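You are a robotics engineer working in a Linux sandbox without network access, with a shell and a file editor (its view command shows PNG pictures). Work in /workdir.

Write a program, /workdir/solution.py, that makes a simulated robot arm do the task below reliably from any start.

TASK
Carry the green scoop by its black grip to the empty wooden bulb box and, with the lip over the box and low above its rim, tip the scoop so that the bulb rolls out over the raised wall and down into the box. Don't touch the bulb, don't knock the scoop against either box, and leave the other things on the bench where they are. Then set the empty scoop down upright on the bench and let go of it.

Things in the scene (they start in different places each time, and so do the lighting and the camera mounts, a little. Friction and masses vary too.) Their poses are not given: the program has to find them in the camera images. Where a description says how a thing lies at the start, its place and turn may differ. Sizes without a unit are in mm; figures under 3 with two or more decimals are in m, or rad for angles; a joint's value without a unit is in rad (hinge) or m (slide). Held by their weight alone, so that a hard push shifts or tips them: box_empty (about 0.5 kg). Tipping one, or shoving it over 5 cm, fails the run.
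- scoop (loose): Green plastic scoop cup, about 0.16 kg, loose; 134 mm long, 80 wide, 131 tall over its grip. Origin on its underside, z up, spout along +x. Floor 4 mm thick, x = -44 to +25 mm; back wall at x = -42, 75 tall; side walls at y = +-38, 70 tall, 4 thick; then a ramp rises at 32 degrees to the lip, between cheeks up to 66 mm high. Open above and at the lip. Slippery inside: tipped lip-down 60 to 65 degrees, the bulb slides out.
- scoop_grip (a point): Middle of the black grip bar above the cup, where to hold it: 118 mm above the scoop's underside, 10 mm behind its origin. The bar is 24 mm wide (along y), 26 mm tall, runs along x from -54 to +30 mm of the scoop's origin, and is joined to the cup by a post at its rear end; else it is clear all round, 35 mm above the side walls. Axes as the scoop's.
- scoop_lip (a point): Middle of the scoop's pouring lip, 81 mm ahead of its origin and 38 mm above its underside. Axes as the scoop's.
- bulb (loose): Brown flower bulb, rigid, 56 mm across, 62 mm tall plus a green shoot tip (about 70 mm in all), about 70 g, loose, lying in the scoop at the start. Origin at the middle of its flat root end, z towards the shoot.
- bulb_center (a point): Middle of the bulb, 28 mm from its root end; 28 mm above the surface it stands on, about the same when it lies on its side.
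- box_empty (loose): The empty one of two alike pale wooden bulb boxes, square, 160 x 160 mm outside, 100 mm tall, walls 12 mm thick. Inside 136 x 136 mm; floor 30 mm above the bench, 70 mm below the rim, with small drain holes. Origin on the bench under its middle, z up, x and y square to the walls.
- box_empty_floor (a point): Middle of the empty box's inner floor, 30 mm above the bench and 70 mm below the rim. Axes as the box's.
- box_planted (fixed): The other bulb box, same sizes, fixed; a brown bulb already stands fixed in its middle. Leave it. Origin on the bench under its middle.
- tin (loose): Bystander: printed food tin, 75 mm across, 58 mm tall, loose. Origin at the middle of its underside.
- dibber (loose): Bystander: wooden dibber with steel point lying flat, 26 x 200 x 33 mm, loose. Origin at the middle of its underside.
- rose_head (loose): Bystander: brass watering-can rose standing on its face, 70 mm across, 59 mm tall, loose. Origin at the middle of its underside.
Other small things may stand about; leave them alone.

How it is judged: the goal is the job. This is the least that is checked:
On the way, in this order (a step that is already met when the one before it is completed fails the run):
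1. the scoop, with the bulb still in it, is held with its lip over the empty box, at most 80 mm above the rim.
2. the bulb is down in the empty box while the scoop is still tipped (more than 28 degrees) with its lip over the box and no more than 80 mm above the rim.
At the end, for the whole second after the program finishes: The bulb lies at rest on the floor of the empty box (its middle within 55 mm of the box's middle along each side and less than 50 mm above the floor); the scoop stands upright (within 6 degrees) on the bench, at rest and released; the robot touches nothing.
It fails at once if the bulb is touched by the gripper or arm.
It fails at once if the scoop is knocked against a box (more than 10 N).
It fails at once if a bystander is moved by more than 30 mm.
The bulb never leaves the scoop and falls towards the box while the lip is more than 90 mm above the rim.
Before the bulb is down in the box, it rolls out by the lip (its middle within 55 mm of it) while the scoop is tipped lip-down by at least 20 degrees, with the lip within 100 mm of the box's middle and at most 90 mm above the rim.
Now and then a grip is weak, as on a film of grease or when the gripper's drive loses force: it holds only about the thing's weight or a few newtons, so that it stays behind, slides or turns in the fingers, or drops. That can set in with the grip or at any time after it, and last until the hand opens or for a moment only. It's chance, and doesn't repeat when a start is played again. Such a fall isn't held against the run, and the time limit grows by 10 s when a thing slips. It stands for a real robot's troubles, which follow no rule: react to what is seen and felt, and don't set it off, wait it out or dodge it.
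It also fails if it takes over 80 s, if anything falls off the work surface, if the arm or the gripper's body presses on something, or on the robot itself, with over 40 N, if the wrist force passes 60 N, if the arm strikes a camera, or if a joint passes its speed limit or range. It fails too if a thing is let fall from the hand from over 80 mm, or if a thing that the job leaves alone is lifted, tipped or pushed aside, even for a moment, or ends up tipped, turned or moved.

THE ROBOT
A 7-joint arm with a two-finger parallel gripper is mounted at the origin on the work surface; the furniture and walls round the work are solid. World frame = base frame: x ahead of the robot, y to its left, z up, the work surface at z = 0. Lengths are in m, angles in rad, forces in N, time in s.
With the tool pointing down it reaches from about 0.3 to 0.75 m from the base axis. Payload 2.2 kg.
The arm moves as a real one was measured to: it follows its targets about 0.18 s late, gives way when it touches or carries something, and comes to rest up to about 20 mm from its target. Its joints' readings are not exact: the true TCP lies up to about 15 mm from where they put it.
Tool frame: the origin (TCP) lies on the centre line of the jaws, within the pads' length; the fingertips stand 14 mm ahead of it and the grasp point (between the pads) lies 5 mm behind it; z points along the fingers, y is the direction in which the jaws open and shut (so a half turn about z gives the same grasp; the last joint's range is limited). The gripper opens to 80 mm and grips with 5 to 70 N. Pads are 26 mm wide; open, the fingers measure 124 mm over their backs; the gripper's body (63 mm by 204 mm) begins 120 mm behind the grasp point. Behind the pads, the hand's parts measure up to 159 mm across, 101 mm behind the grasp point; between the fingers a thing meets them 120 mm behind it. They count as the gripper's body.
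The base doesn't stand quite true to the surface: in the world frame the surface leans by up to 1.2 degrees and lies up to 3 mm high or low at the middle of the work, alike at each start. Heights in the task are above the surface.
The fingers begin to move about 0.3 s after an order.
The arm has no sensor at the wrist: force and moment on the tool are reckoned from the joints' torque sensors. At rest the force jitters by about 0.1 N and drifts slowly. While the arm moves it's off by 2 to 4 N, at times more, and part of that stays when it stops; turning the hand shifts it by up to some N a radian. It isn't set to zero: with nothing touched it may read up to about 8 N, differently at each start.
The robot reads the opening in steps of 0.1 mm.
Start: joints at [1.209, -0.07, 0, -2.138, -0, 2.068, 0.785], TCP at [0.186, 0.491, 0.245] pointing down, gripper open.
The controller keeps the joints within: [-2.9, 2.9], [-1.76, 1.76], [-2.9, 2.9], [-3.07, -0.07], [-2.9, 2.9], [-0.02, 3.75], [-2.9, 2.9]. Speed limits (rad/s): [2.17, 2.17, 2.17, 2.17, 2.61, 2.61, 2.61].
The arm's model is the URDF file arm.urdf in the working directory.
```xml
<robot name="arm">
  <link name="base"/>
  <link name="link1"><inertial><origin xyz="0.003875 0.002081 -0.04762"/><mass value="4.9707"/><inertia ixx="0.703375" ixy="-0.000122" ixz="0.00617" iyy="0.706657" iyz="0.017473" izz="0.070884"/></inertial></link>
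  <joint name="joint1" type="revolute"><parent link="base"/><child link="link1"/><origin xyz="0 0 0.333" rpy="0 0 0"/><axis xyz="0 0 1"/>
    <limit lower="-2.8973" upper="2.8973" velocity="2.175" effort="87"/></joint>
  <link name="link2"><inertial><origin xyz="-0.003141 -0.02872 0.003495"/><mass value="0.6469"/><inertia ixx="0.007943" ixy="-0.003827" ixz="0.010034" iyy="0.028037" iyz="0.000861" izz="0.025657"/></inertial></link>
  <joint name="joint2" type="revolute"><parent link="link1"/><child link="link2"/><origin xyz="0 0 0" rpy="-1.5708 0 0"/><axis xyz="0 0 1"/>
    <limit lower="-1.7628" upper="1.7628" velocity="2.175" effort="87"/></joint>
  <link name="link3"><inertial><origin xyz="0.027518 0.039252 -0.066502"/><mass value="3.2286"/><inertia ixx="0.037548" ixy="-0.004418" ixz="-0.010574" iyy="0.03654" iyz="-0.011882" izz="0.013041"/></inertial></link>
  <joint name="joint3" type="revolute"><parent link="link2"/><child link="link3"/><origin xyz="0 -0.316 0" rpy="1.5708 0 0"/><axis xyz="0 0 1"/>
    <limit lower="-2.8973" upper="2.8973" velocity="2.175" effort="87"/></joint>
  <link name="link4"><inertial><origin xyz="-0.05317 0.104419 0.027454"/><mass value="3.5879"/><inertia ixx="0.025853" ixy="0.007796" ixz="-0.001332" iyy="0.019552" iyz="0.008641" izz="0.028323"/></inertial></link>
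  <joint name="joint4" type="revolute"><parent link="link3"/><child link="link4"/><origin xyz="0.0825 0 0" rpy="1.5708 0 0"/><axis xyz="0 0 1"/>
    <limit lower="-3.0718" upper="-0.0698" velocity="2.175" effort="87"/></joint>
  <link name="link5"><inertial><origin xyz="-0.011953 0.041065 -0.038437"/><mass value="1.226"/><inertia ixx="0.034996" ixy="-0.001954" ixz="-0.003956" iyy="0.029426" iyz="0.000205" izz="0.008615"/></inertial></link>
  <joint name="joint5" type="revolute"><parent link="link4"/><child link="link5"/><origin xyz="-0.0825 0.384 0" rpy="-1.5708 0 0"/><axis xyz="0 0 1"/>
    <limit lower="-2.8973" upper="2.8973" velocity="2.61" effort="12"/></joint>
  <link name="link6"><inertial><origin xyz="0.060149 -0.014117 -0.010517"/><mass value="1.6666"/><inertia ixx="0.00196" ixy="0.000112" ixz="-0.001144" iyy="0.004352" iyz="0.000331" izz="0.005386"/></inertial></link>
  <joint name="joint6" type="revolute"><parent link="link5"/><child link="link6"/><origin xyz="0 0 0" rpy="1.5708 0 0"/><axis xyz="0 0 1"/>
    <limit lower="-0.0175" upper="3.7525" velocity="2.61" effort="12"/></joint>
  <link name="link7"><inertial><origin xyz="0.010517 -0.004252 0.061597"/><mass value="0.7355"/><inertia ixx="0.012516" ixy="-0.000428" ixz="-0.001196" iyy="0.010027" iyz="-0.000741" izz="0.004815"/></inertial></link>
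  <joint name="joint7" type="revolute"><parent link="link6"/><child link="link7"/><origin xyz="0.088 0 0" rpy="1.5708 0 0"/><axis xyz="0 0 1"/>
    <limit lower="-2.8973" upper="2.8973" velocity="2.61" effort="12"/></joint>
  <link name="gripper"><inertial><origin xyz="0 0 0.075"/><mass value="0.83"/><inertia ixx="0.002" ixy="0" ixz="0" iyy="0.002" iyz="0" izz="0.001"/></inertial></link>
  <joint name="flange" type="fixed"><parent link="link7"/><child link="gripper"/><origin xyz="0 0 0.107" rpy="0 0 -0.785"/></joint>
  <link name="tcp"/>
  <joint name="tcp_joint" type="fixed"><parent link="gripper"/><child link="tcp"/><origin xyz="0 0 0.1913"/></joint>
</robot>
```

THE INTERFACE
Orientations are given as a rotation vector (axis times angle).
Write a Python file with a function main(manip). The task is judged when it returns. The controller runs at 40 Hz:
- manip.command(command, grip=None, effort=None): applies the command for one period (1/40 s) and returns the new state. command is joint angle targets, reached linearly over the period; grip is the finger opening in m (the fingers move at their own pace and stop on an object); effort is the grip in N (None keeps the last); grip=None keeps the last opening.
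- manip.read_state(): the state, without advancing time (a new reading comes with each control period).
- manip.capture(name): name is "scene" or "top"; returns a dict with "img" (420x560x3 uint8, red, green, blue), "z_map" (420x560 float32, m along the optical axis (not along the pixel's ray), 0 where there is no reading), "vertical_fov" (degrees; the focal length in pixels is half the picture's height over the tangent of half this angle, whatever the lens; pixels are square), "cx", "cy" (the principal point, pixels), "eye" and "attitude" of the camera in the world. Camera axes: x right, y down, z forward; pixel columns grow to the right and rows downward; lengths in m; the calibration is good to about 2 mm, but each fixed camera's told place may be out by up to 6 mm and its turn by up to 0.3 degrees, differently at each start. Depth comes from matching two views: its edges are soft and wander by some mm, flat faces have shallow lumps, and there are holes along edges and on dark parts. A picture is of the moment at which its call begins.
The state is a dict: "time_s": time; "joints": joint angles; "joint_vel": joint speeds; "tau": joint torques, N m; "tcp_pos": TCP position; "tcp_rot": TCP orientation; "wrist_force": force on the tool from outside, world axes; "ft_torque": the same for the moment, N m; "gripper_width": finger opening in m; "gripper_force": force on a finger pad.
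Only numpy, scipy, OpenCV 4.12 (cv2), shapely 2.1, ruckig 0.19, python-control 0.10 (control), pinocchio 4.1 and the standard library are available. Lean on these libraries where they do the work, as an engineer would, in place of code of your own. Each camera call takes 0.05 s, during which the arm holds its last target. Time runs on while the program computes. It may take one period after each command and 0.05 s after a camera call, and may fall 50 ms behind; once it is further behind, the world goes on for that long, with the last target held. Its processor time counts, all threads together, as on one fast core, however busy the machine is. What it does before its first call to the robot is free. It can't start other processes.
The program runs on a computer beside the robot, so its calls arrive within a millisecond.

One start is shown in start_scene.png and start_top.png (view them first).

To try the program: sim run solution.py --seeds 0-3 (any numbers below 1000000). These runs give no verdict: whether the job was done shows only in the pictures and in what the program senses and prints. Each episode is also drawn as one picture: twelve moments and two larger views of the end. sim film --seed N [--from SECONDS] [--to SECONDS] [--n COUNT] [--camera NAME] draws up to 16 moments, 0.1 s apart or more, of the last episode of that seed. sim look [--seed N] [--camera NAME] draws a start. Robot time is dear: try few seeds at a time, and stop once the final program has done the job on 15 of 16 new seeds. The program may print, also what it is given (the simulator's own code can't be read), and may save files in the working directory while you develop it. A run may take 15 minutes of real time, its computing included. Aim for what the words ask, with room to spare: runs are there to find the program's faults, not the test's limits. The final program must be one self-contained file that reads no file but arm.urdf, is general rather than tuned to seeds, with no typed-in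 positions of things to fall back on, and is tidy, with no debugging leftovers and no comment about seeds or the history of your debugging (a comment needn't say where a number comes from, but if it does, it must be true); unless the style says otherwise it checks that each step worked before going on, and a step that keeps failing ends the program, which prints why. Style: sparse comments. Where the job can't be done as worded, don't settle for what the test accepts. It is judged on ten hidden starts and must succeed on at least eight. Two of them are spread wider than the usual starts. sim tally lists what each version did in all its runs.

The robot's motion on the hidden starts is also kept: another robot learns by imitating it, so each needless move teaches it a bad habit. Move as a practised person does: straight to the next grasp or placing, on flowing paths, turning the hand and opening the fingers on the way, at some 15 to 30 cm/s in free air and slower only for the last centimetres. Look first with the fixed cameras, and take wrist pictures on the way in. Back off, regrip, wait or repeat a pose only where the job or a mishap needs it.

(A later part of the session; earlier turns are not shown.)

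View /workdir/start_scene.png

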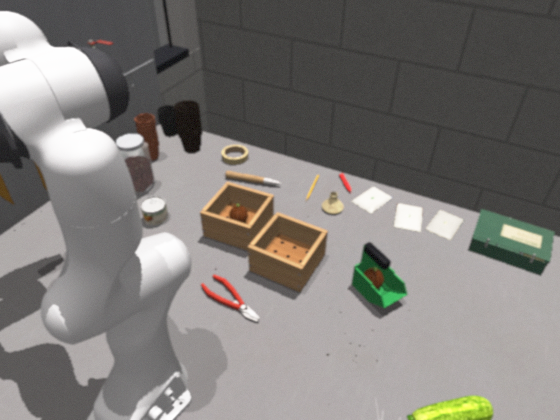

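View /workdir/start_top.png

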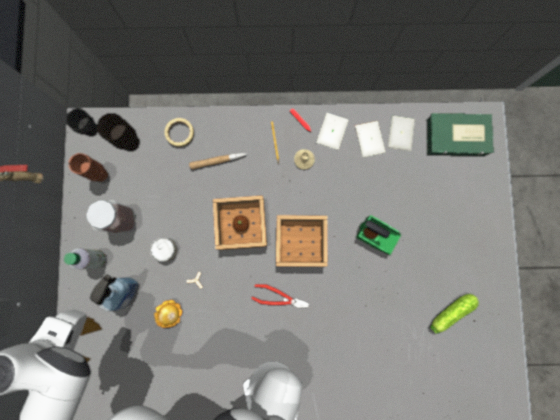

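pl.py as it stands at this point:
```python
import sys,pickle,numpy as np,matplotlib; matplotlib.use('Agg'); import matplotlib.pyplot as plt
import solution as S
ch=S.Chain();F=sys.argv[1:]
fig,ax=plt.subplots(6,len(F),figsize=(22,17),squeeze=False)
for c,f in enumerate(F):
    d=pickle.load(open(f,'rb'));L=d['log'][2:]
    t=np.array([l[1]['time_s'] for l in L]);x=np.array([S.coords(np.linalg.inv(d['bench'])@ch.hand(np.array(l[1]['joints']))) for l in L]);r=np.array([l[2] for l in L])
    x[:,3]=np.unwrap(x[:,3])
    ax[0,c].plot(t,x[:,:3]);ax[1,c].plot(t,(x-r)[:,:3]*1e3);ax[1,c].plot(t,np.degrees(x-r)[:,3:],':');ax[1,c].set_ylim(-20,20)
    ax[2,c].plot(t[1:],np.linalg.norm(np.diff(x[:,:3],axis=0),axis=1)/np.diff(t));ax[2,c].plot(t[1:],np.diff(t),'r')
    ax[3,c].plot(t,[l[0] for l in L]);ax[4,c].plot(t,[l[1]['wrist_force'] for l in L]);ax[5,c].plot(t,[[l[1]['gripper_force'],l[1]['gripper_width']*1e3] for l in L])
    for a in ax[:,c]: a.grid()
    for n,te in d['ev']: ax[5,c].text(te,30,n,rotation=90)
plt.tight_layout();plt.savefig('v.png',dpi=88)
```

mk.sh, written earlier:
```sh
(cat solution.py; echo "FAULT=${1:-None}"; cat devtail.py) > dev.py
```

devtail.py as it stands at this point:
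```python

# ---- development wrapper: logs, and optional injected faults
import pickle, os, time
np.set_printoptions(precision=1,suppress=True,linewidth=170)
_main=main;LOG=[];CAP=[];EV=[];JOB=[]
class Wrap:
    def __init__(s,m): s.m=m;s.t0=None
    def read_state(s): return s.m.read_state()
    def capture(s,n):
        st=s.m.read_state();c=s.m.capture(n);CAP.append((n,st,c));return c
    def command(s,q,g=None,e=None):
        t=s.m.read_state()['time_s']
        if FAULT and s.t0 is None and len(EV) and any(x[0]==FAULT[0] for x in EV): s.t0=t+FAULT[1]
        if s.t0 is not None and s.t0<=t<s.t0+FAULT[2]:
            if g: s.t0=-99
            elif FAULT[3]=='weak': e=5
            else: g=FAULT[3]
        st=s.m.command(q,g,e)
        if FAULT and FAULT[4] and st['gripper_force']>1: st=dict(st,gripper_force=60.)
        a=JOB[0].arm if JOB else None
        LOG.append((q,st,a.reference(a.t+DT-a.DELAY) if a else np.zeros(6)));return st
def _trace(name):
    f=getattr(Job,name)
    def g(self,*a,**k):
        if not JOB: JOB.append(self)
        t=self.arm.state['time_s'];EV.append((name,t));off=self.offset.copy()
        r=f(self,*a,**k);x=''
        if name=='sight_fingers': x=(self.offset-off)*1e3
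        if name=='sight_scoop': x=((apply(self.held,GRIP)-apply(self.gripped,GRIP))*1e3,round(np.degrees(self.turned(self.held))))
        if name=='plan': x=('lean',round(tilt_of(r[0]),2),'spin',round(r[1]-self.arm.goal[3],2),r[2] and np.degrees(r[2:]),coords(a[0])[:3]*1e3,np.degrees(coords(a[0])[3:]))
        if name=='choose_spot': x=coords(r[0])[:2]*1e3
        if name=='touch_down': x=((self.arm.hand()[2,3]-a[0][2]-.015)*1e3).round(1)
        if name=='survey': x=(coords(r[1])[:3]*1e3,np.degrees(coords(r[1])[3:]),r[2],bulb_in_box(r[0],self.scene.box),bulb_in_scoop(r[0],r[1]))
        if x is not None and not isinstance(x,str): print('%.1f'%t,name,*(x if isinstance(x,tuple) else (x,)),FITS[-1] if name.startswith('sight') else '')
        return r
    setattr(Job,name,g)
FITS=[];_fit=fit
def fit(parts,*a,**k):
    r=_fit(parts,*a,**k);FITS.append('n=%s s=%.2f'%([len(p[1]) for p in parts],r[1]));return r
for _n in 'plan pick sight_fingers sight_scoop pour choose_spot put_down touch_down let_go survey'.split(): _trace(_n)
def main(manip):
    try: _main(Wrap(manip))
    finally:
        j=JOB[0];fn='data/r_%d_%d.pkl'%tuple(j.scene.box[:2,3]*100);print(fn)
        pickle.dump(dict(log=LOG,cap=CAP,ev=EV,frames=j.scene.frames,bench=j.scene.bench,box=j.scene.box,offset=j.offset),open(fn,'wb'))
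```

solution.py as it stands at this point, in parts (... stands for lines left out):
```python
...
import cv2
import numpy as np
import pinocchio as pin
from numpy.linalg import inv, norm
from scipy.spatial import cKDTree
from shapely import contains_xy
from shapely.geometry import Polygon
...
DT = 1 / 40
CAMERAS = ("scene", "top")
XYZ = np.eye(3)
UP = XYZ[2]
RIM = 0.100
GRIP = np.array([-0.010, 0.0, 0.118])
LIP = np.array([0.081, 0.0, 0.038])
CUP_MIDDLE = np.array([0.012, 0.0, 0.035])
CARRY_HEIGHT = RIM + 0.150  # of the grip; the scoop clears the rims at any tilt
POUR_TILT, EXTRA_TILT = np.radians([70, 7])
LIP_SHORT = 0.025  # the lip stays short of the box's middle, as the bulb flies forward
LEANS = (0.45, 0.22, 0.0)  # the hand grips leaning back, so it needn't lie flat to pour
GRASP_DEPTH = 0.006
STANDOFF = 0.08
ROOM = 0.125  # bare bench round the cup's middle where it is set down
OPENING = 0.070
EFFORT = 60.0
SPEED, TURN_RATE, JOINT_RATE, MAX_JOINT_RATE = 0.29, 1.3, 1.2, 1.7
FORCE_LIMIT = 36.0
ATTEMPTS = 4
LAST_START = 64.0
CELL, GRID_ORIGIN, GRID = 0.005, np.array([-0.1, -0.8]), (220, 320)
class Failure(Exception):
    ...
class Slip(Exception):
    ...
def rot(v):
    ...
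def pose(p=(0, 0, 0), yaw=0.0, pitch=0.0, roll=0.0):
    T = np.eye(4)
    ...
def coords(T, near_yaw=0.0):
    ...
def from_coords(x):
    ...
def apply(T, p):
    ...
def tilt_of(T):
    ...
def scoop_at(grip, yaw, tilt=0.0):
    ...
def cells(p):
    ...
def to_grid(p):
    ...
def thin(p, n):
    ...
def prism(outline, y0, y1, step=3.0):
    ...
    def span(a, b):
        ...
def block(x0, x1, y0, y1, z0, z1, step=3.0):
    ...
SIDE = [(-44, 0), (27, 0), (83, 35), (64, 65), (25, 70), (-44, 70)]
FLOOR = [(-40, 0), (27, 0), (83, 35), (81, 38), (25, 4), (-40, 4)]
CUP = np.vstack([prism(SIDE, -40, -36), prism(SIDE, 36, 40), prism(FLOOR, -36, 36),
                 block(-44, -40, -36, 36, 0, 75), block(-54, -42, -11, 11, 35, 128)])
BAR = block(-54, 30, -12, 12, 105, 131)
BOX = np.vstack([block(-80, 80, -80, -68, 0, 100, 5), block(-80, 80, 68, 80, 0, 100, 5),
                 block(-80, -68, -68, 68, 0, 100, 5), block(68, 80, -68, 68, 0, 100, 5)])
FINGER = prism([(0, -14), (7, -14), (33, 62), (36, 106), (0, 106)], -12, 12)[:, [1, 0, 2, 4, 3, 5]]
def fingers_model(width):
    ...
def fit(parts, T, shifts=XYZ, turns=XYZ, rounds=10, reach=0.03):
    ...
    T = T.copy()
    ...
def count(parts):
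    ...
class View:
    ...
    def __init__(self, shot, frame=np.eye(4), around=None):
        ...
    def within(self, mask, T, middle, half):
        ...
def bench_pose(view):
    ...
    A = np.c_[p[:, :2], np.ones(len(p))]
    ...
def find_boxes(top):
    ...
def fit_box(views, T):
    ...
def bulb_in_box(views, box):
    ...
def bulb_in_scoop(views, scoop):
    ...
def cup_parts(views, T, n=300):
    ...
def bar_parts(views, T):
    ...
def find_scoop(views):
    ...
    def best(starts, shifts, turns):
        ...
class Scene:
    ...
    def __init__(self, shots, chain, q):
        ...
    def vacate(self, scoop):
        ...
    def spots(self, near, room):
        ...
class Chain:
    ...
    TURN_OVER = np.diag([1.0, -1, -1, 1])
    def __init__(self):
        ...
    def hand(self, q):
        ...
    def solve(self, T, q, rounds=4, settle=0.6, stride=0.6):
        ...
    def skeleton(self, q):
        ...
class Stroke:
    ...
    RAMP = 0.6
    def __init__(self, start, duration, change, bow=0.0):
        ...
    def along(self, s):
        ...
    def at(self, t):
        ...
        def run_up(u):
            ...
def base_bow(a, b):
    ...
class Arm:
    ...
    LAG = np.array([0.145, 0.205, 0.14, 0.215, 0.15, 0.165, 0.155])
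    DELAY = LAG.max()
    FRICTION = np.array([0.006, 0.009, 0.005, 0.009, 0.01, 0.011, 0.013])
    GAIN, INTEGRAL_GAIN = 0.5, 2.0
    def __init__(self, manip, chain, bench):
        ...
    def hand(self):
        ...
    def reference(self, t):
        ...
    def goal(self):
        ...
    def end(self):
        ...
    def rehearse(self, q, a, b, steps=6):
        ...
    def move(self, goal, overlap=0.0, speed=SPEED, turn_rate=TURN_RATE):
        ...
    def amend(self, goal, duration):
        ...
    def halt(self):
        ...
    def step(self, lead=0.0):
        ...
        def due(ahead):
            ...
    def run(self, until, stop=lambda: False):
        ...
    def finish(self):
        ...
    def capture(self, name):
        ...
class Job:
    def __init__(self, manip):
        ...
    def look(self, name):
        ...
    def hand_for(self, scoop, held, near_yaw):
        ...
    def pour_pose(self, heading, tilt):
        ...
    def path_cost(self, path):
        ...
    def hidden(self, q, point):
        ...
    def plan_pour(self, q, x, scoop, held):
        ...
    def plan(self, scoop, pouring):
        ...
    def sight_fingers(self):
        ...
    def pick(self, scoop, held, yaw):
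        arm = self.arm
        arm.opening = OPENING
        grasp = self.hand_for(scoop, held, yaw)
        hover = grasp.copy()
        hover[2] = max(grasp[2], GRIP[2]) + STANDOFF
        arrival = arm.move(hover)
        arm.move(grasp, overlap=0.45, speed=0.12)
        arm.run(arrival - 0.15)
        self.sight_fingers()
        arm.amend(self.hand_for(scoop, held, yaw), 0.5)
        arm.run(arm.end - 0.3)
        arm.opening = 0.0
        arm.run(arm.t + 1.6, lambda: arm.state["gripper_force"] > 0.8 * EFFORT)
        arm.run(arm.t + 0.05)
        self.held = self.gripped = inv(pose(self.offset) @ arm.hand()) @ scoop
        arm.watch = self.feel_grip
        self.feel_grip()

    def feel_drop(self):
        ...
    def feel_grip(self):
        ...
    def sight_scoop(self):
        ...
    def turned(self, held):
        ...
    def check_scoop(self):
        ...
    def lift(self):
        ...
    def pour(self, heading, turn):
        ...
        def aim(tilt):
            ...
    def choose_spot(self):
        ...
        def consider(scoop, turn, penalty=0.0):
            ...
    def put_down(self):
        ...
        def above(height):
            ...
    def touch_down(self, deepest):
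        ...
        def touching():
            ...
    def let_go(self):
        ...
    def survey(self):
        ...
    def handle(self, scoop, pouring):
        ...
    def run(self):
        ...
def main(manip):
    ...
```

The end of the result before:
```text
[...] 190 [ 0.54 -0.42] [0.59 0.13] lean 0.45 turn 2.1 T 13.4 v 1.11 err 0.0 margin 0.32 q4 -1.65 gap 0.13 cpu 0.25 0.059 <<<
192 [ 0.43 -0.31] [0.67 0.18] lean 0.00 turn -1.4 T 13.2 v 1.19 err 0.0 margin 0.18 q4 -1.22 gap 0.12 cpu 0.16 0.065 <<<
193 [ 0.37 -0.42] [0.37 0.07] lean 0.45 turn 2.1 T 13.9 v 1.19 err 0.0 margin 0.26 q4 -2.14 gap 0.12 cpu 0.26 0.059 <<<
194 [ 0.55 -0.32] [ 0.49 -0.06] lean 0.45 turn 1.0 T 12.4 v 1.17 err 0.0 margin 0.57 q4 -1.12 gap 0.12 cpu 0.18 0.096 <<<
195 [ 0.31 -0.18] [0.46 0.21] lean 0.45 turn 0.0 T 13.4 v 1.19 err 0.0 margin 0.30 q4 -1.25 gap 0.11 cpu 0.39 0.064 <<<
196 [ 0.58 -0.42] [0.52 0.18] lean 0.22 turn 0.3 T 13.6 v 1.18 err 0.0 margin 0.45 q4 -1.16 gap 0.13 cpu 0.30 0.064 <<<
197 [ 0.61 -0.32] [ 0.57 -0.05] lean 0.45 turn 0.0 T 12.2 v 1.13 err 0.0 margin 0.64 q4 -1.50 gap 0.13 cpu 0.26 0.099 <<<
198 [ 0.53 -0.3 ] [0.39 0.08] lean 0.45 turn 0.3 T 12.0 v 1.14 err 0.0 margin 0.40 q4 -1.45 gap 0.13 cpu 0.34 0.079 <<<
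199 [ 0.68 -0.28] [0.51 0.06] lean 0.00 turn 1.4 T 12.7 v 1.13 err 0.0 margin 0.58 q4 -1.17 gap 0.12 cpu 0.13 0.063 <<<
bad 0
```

```bash
cd /workdir; cat > gap.py <<'E'
import pickle,glob,numpy as np
from solution import *
np.set_printoptions(precision=3,suppress=True)
ch=Chain();fm=np.vstack([fingers_model(.08)[::7,:3],block(-32,32,-102,102,125,190,10)[:,:3]])
for f in sorted(glob.glob('data/r_*'))[:5]:
    d=pickle.load(open(f,'rb'));P=np.vstack([(v:=View(sh,d['frames'][n])).xyz[v.solid] for n,st,sh in d['cap'][-2:]])
    P=P[(P[:,1]>.42)&(P[:,1]<.7)&(P[:,0]>.1)&(P[:,0]<.45)&(P[:,2]>.1)&(P[:,2]<.35)];t=cKDTree(P)
    x0=coords(inv(d['bench'])@ch.hand(np.array(d['log'][0][1]['joints'])))
    w=[]
    for g in ([.3,-.2],[.3,-.5],[.68,-.18]):
      for yaw in(-2,0,1):
        b=np.r_[g,.19,x0[3]+yaw,.45,0];s=Stroke(0,1,b-x0,base_bow(x0,b))
        w.append(min(t.query(apply(from_coords(x0+s.along(u)),fm))[0].min() for u in np.linspace(0,.4,20)))
    print(P[P[:,2].argmax()],P[P[:,1].argmin()],t.query(apply(from_coords(x0),fm))[0].min().round(3),np.array(w))
E
python3 gap.py
```

```text
[0.329 0.682 0.343] [0.326 0.439 0.105] 0.049 [0.032 0.028 0.025 0.037 0.036 0.034 0.036 0.033 0.032]
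[0.348 0.683 0.346] [0.33  0.438 0.117] 0.05 [0.03  0.026 0.023 0.036 0.034 0.032 0.035 0.032 0.03 ]
[0.379 0.7   0.341] [0.324 0.445 0.115] 0.048 [0.031 0.027 0.025 0.036 0.035 0.033 0.036 0.033 0.031]
[0.356 0.693 0.35 ] [0.329 0.44  0.102] 0.048 [0.033 0.029 0.027 0.037 0.036 0.035 0.038 0.034 0.033]
[0.283 0.644 0.348] [0.312 0.429 0.101] 0.045 [0.022 0.017 0.015 0.028 0.024 0.023 0.028 0.024 0.021]
```

```bash
cd /workdir; python3 - <<'E'
exec(open('ed.py').read())
rep("        arrival = arm.move(hover)\n","""        if self.scene.tall.query(arm.goal[:3])[0] < 0.25:
            arm.move(arm.goal + [0, 0, 0.045, 0, 0, 0], speed=0.15)
        arrival = arm.move(hover, overlap=0.5)
""")
save()
s=open('devtail.py').read()
s=s.replace("            elif FAULT[3]=='weak': e=5\n","            elif FAULT[3]=='weak': e=5\n")
open('devtail.py','w').write(s)
E
rm data/r_*
sh mk.sh; sim run dev.py --seeds 8-8
sh mk.sh "('pour',-0.1,0.75,0.03,True)"; sim run dev.py --seeds 11-11
sh mk.sh "('pour',0,99,'weak',True)"; sim run dev.py --seeds 12-12
sh mk.sh "('pour',1.6,99,'weak',False)"; sim run dev.py --seeds 13-13
```

```text
seed 8: ran (23.71 s, 0.76 s of it while the program computed)
  peaks (forces smoothed over 0.04 s; joint_speed as a share of its limit): {'wrist_N': 6.48, 'joint_speed': 0.48}
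  printed:
    0.4 plan lean 0.22 spin -1.72 [270.8 120. ] [ 581.5 -304.3    0. ] [150.8  -0.    0. ] 
    4.2 sight_fingers [ 8.6  6.1 -1.1] n=[250, 22] s=0.91
    slip at 6.0 s: the fingers have lost their force
    6.0 sight_scoop [-1.2  1.8  2. ] 0 n=[220] s=0.97
    6.1 touch_down 4.0 
    8.4 survey [ 583.3 -302.2    0. ] [150.8  -0.    0. ] True False True 
    8.5 plan lean 0.22 spin -0.0 [270.8 120. ] [ 583.3 -302.2    0. ] [150.8  -0.    0. ] 
    8.8 sight_fingers [0.1 1.8 0.2] n=[250, 23] s=0.92
    11.6 sight_scoop [-0.2  1.4  1. ] 0 n=[220] s=0.96
    13.4 sight_scoop [-4.4  8.9  0. ] 0 n=[220] s=0.97
    14.9 sight_scoop [-0.6 10.5  1.6] 0 n=[220] s=0.95
    16.4 sight_scoop [-4.   4.9 11.2] 0 n=[220] s=0.94
    16.6 choose_spot [ 459.8 -348. ] 
    19.1 sight_scoop [-1.8  2.3  3.5] 0 n=[220] s=0.95
    19.6 touch_down 2.8 
    22.1 survey [ 463.8 -350.3    0. ] [-87.9   0.    0. ] True True False 
    done: the bulb is in the box and the scoop stands on the bench
    data/r_48_19.pkl
seed 8 drawn, picture: /workdir/pics/film_26_8.png
1 run
seed 11: ran (23.2 s, 1.23 s of it while the program computed)
  peaks (forces smoothed over 0.04 s; joint_speed as a share of its limit): {'wrist_N': 5.71, 'joint_speed': 0.43}
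  printed:
    0.6 plan lean 0.45 spin -0.34 [90.1 40. ] [ 510.6 -312.3    0. ] [50.1 -0.   0. ] 
    4.3 sight_fingers [-4.5  2.6 -0.4] n=[134, 250] s=0.94
    slip at 6.2 s: the fingers have lost their force
    6.2 sight_scoop [ 1.2  0.4 -0.7] 0 n=[220] s=0.95
    6.3 sight_scoop [ -3.1   4.2 -10.1] 0 n=[220] s=0.96
    6.7 touch_down 4.6 
    9.1 survey [ 511.3 -310.2    0. ] [50. -0.  0.] True False True 
    9.2 plan lean 0.45 spin 0.0 [90. 40.] [ 511.3 -310.2    0. ] [50. -0.  0.] 
    9.8 sight_fingers [-1.1 -1.  -0.7] n=[138, 250] s=0.94
    12.5 sight_scoop [ 1.9 -1.7  1.3] 0 n=[220] s=0.97
    13.0 sight_scoop [ 1.2 -4.   3.2] 0 n=[220] s=0.94
    14.6 sight_scoop [ 4.3 -0.2  7.6] 0 n=[220] s=0.95
    16.1 sight_scoop [5.8 5.4 3.1] 0 n=[220] s=0.96
    16.2 choose_spot [600. 268.] 
    18.2 sight_scoop [-4.1  3.4 -2.2] 0 n=[220] s=0.94
    18.6 touch_down -1.4 
    21.5 survey [604.7 272.8   0. ] [92.2 -0.   0. ] True True False 
    done: the bulb is in the box and the scoop stands on the bench
    data/r_44_3.pkl
seed 11 drawn, picture: /workdir/pics/film_27_11.png
1 run
seed 12: ran (18.26 s, 0.78 s of it while the program computed)
  peaks (forces smoothed over 0.04 s; joint_speed as a share of its limit): {'wrist_N': 5.49, 'joint_speed': 0.5}
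  printed:
    0.5 plan lean 0.45 spin 0.07 [93. 20.] [ 382.9 -330.6    0. ] [73. -0.  0.] 
    4.3 sight_fingers [-1.2  1.9  0.7] n=[78, 250] s=0.95
    7.0 sight_scoop [ 3.  -8.2  0.8] 0 n=[220] s=0.95
    8.0 sight_scoop [ 3.7 -5.3  0.3] 0 n=[220] s=0.96
    9.6 sight_scoop [ 5.5 -1.4 -1.9] 0 n=[220] s=0.96
    11.1 sight_scoop [12.9  2.6  6.7] 8 n=[220] s=0.96
    11.2 choose_spot [ 400.6 -132. ] 
    13.6 sight_scoop [ 2.6 -7.3  1.1] 8 n=[220] s=0.96
    14.0 touch_down 0.8 
    16.6 survey [ 403.4 -139.1    0. ] [92.9 -0.   0. ] True True False 
    done: the bulb is in the box and the scoop stands on the bench
    data/r_60_12.pkl
seed 12 drawn, picture: /workdir/pics/film_28_12.png
1 run
seed 13: ran (26.77 s, 0.94 s of it while the program computed)
  peaks (forces smoothed over 0.04 s; joint_speed as a share of its limit): {'wrist_N': 6.89, 'joint_speed': 0.46}
  printed:
    0.5 plan lean 0.45 spin 0.35 [109.4  20. ] [ 386.9 -421.8    0. ] [89.4 -0.   0. ] 
    4.6 sight_fingers [4.5 4.9 2.5] n=[250, 201] s=0.97
    7.3 sight_scoop [ 4.1 -4.9  4.8] 0 n=[220] s=0.94
    slip at 7.9 s: the fingers have lost their force
    7.9 sight_scoop [ 8.1 -4.2  4.5] 0 n=[220] s=0.93
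    8.0 choose_spot [ 362.1 -311.8] 
    9.2 sight_scoop [ 3.9 -5.6  3.8] 0 n=[220] s=0.97
    9.6 touch_down 4.0 
    12.2 survey [ 360.7 -317.7    0. ] [99.2 -0.   0. ] True False True 
    12.3 plan lean 0.45 spin -0.01 [99.2  0. ] [ 360.7 -317.7    0. ] [99.2 -0.   0. ] 
    12.6 sight_fingers [-0.1  1.6  0.8] n=[250, 71] s=0.96
    15.4 sight_scoop [ 1.9 -4.2  2.1] 0 n=[220] s=0.94
    16.3 sight_scoop [ 1.3 -0.2  3.4] 0 n=[220] s=0.94
    17.9 sight_scoop [ 4.4  5.3 -1.8] 0 n=[220] s=0.97
    19.4 sight_scoop [ 7.3  9.6 -0.6] 0 n=[220] s=0.97
    19.5 choose_spot [ 321.9 -191.8] 
    22.1 sight_scoop [ 4.5 -2.1  2.3] 0 n=[220] s=0.96
    22.5 touch_down 3.1 
    25.1 survey [ 324.1 -199.1    0. ] [100.4  -0.    0. ] True True False 
    done: the bulb is in the box and the scoop stands on the bench
    data/r_52_11.pkl
seed 13 drawn, picture: /workdir/pics/film_29_13.png
1 run
```

```bash
cd /workdir; python3 - <<'E'
import pickle
d=pickle.load(open('data/r_48_19.pkl','rb'))
print([(round(l[1]['time_s'],2),round(float(l[1]['gripper_force']),1),round(l[1]['gripper_width']*1e3,1)) for l in d['log'] if 5.5<l[1]['time_s']<7.3])
E
python3 pl.py data/r_48_19.pkl data/r_60_12.pkl data/r_52_11.pkl
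```

View /workdir/v.png

```text
[(5.51, 0.0, 44.3), (5.53, 0.0, 41.8), (5.56, 0.0, 39.4), (5.58, 0.0, 36.9), (5.61, 0.0, 34.3), (5.63, 0.0, 31.9), (5.66, 0.0, 29.4), (5.68, 0.3, 26.8), (5.71, 0.7, 24.4), (5.73, 43.6, 22.1), (5.76, 59.7, 21.8), (5.78, 59.7, 21.8), (5.81, 59.7, 21.8), (5.83, 59.7, 21.8), (5.86, 59.7, 21.8), (5.88, 59.7, 21.8), (5.91, 60.4, 21.2), (5.93, 25.1, 22.3), (5.96, 10.4, 23.2), (5.98, 4.6, 23.7), (6.06, 2.9, 23.9), (6.08, 2.8, 24.0), (6.11, 2.8, 24.0), (6.13, 2.8, 24.0), (6.16, 2.8, 24.0), (6.18, 2.8, 24.0), (6.21, 2.8, 24.0), (6.23, 60.8, 21.2), (6.26, 60.0, 20.9), (6.28, 60.0, 20.9), (6.31, 60.0, 20.9), (6.33, 60.0, 20.9), (6.36, 60.0, 20.9), (6.38, 60.0, 20.9), (6.41, 60.0, 20.9), (6.43, 60.0, 20.9), (6.46, 60.0, 20.9), (6.48, 60.0, 20.9), (6.51, 60.0, 20.9), (6.53, 60.0, 20.9), (6.56, 60.0, 20.9), (6.58, 60.0, 20.9), (6.61, 60.0, 20.9), (6.63, 60.0, 20.9), (6.66, 60.0, 20.9), (6.68, 60.0, 20.9), (6.71, 60.0, 20.9), (6.73, 60.0, 20.9), (6.76, 60.0, 20.9), (6.78, 60.0, 20.9), (6.81, 60.0, 20.9), (6.83, 60.0, 20.9), (6.86, 60.0, 20.9), (6.88, 60.0, 20.9), (6.91, 60.0, 20.9), (6.93, 60.0, 20.9), (6.96, 60.0, 20.9), (6.98, 60.0, 20.9), (7.01, 60.0, 20.9), (7.03, 60.0, 20.9), (7.06, 28.5, 22.0), (7.08, 7.9, 23.5), (7.11, 0.2, 25.2), (7.13, 0.0, 27.3), (7.16, 0.0, 29.5), (7.18, 0.0, 31.9), (7.21, 0.0, 34.2), (7.23, 0.0, 36.7), (7.26, 0.0, 39.1), (7.28, 0.0, 41.6)]
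```

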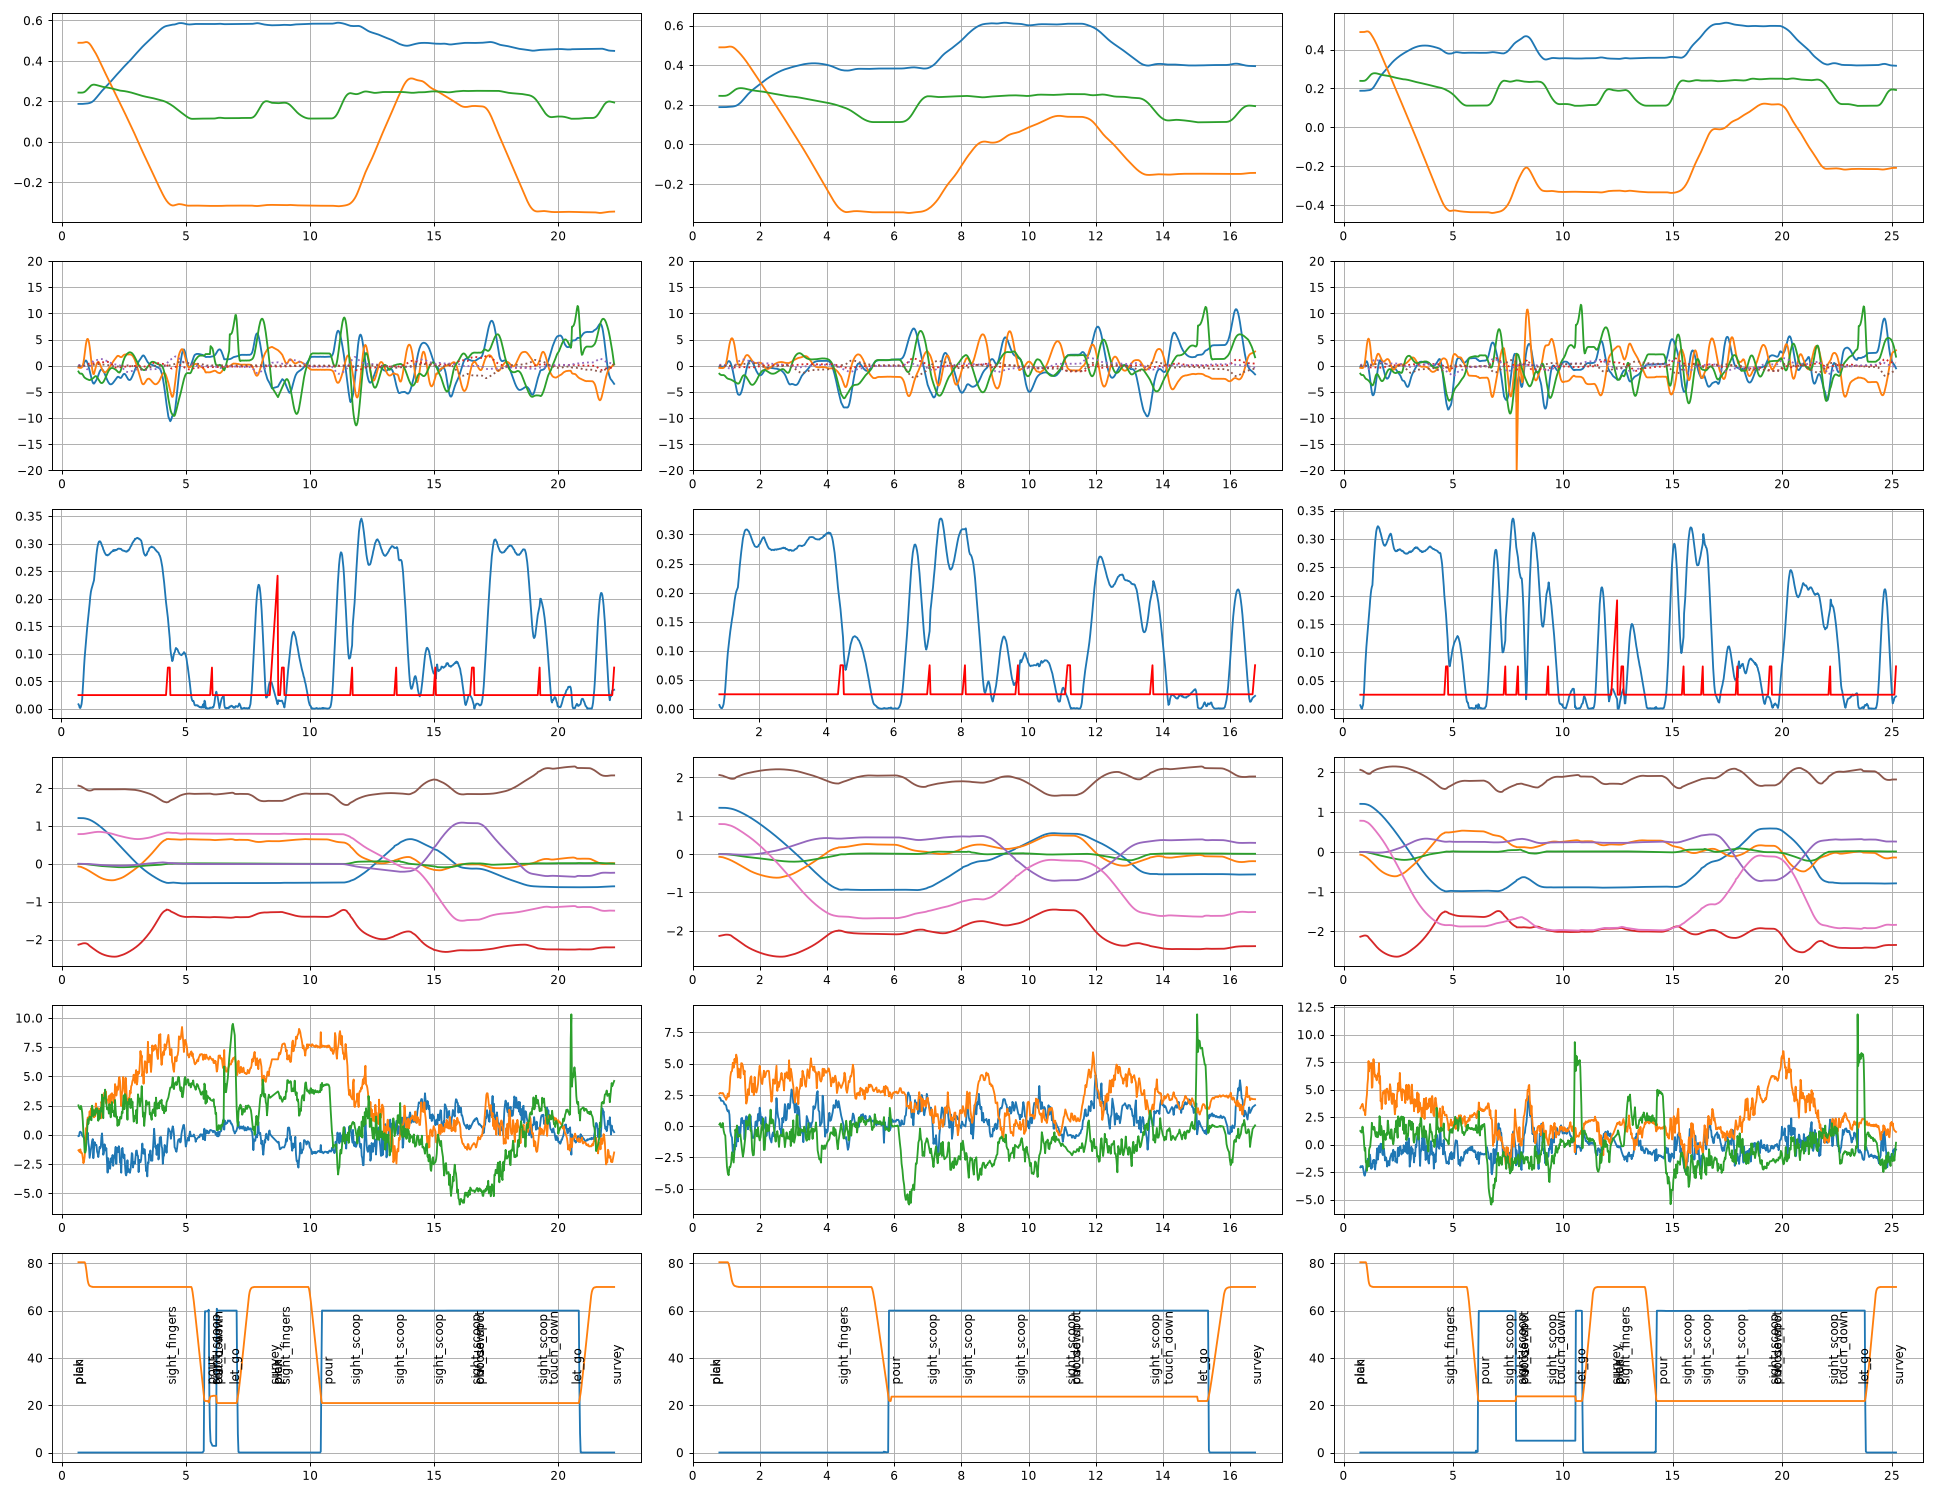

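```bash
cd /workdir; rm data/r_*
sh mk.sh "('pour',3.6,99,0.0238,True)"; sim run dev.py --seeds 3-3
sh mk.sh "('pour',0.9,0.5,0.03,True)"; sim run dev.py --seeds 5-5
sh mk.sh "('pour',4.3,0.5,0.03,True)"; sim run dev.py --seeds 4-4
sh mk.sh "('put_down',1.1,0.5,0.03,True)"; sim run dev.py --seeds 9-9
```

```text
seed 3: ran (16.82 s, 0.42 s of it while the program computed)
  peaks (forces smoothed over 0.04 s; joint_speed as a share of its limit): {'wrist_N': 4.87, 'joint_speed': 0.38}
  printed:
    0.3 plan lean 0.45 spin -1.11 [65.4 60. ] [ 405.2 -326.     0. ] [ 5.4 -0.   0. ] 
    3.9 sight_fingers [0.4 2.6 0.3] n=[250, 250] s=0.94
    6.6 sight_scoop [ 4.6 -0.7  0.5] 0 n=[220] s=0.93
    7.0 sight_scoop [ 4.5 -1.3 -0.7] 0 n=[220] s=0.95
    8.6 sight_scoop [ 4.9 -0.1 -5.1] 0 n=[220] s=0.96
    10.1 sight_scoop [10.9  6.5  0.2] 60 n=[220] s=0.37
    10.2 choose_spot [ 555.  -290.9] 
    11.9 sight_scoop [13.7  3.4 -0.6] 60 n=[220] s=0.94
    12.3 touch_down -0.1 
    15.3 survey [ 556.3 -295.     0. ] [65.9 -0.   0. ] True True False 
    done: the bulb is in the box and the scoop stands on the bench
    data/r_53_-4.pkl
seed 3 drawn, picture: /workdir/pics/film_30_3.png
1 run
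seed 5: ran (12.07 s, 0.95 s of it while the program computed)
  peaks (forces smoothed over 0.04 s; joint_speed as a share of its limit): {'wrist_N': 3.89, 'joint_speed': 0.51}
  printed:
    0.2 plan lean 0.45 spin -0.15 [100.6  40. ] [ 525.7 -466.9    0. ] [60.6 -0.   0. ] 
    4.7 sight_fingers [-0.6  3.5  1.3] n=[122, 250] s=0.98
    7.4 sight_scoop [ 3.8 -7.5 -0.5] 0 n=[220] s=0.95
    slip at 7.5 s: the fingers have lost their force
    7.5 sight_scoop [ 1.7 -7.8 -1.8] 0 n=[220] s=0.95
    7.7 choose_spot [ 536.2 -411.4] 
    10.1 survey [ 424.6 -343.    83.1] [ 162.4   25.5 -172.1] False False True 
    stopped: the scoop or the box is out of the arm's reach
    data/r_48_11.pkl
seed 5 drawn, picture: /workdir/pics/film_31_5.png
1 run
seed 4: ran (22.04 s, 0.72 s of it while the program computed)
  peaks (forces smoothed over 0.04 s; joint_speed as a share of its limit): {'wrist_N': 4.52, 'joint_speed': 0.42}
  printed:
    0.3 plan lean 0.45 spin -0.45 [-116.7   20. ] [ 530.5 -338.1    0. ] [-136.7    0.     0. ] 
    4.0 sight_fingers [ 1.1 12.4 -4.4] n=[250, 58] s=0.84
    6.7 sight_scoop [-4.7 -2.   0.4] 0 n=[220] s=0.96
    7.4 sight_scoop [-7.3  0.8 -0.2] 0 n=[220] s=0.96
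    8.9 sight_scoop [-12.1   2.    1.4] 0 n=[220] s=0.96
    slip at 10.3 s: the fingers have lost their force
    10.3 sight_scoop [-16.8  -4.3   9.3] 0 n=[220] s=0.94
    10.4 choose_spot [ 485.4 -369.3] 
    12.8 survey [ 613.3 -125.1   47.6] [-98.1  33.8  -0.3] False True True 
    12.9 plan lean 0.59 spin 0.33 0 [ 613.3 -125.1   47.6] [-98.1  33.8  -0.3] 
    13.8 sight_fingers [-4.  -4.9 -0.3] n=[250, 0] s=0.95
    15.8 choose_spot [ 601.6 -348.1] 
    17.2 sight_scoop [ 0.5 -2.4  1. ] 0 n=[220] s=0.96
    17.6 touch_down 3.8 
    20.4 survey [ 606.1 -348.2    0. ] [-98.   0.   0.] True True False 
    done: the bulb is in the box and the scoop stands on the bench
    data/r_58_-14.pkl
seed 4 drawn, picture: /workdir/pics/film_32_4.png
1 run
seed 9: ran (30.92 s, 0.79 s of it while the program computed)
  peaks (forces smoothed over 0.04 s; joint_speed as a share of its limit): {'wrist_N': 13.61, 'joint_speed': 0.5}
  printed:
    0.3 plan lean 0.45 spin -1.76 [-71.3 -40. ] [ 552.8 -285.6    0. ] [-31.3   0.    0. ] 
    4.0 sight_fingers [ 0.6  8.2 -1.7] n=[218, 13] s=0.97
    6.7 sight_scoop [ 1.2  1.  -1. ] 0 n=[220] s=0.97
    8.0 sight_scoop [ 4.2 -1.4  1.7] 0 n=[220] s=0.93
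    9.6 sight_scoop [0.7 0.  3.9] 0 n=[220] s=0.97
    11.1 sight_scoop [-1.9  4.5  2.7] 0 n=[220] s=0.96
    11.2 choose_spot [ 596.2 -348.6] 
    13.2 sight_scoop [-1.9  4.5  2.7] 0 n=[220] s=0.64
    15.2 survey [ 585.4 -301.7   54.6] [-137.6  -88.5   80.7] False True False 
    15.3 plan lean 0.9 spin 3.37 0 [ 585.4 -301.7   54.6] [-137.6  -88.5   80.7] 
    20.6 sight_fingers [-2.3 -1.6  0. ] n=[250, 232] s=0.96
    slip at 22.0 s: the grip is not square between the fingers
    22.0 sight_scoop [ 0.4 -1.   5. ] 0 n=[220] s=0.93
    22.1 choose_spot [ 401.4 -288.1] 
    26.4 sight_scoop [-12.4  -9.4  16.6] 0 n=[220] s=0.96
    26.8 touch_down 1.6 
    29.4 survey [ 404.6 -288.5    0. ] [-97.6   0.    0. ] True True False 
    done: the bulb is in the box and the scoop stands on the bench
    data/r_52_-10.pkl
seed 9 drawn, picture: /workdir/pics/film_33_9.png
1 run
```

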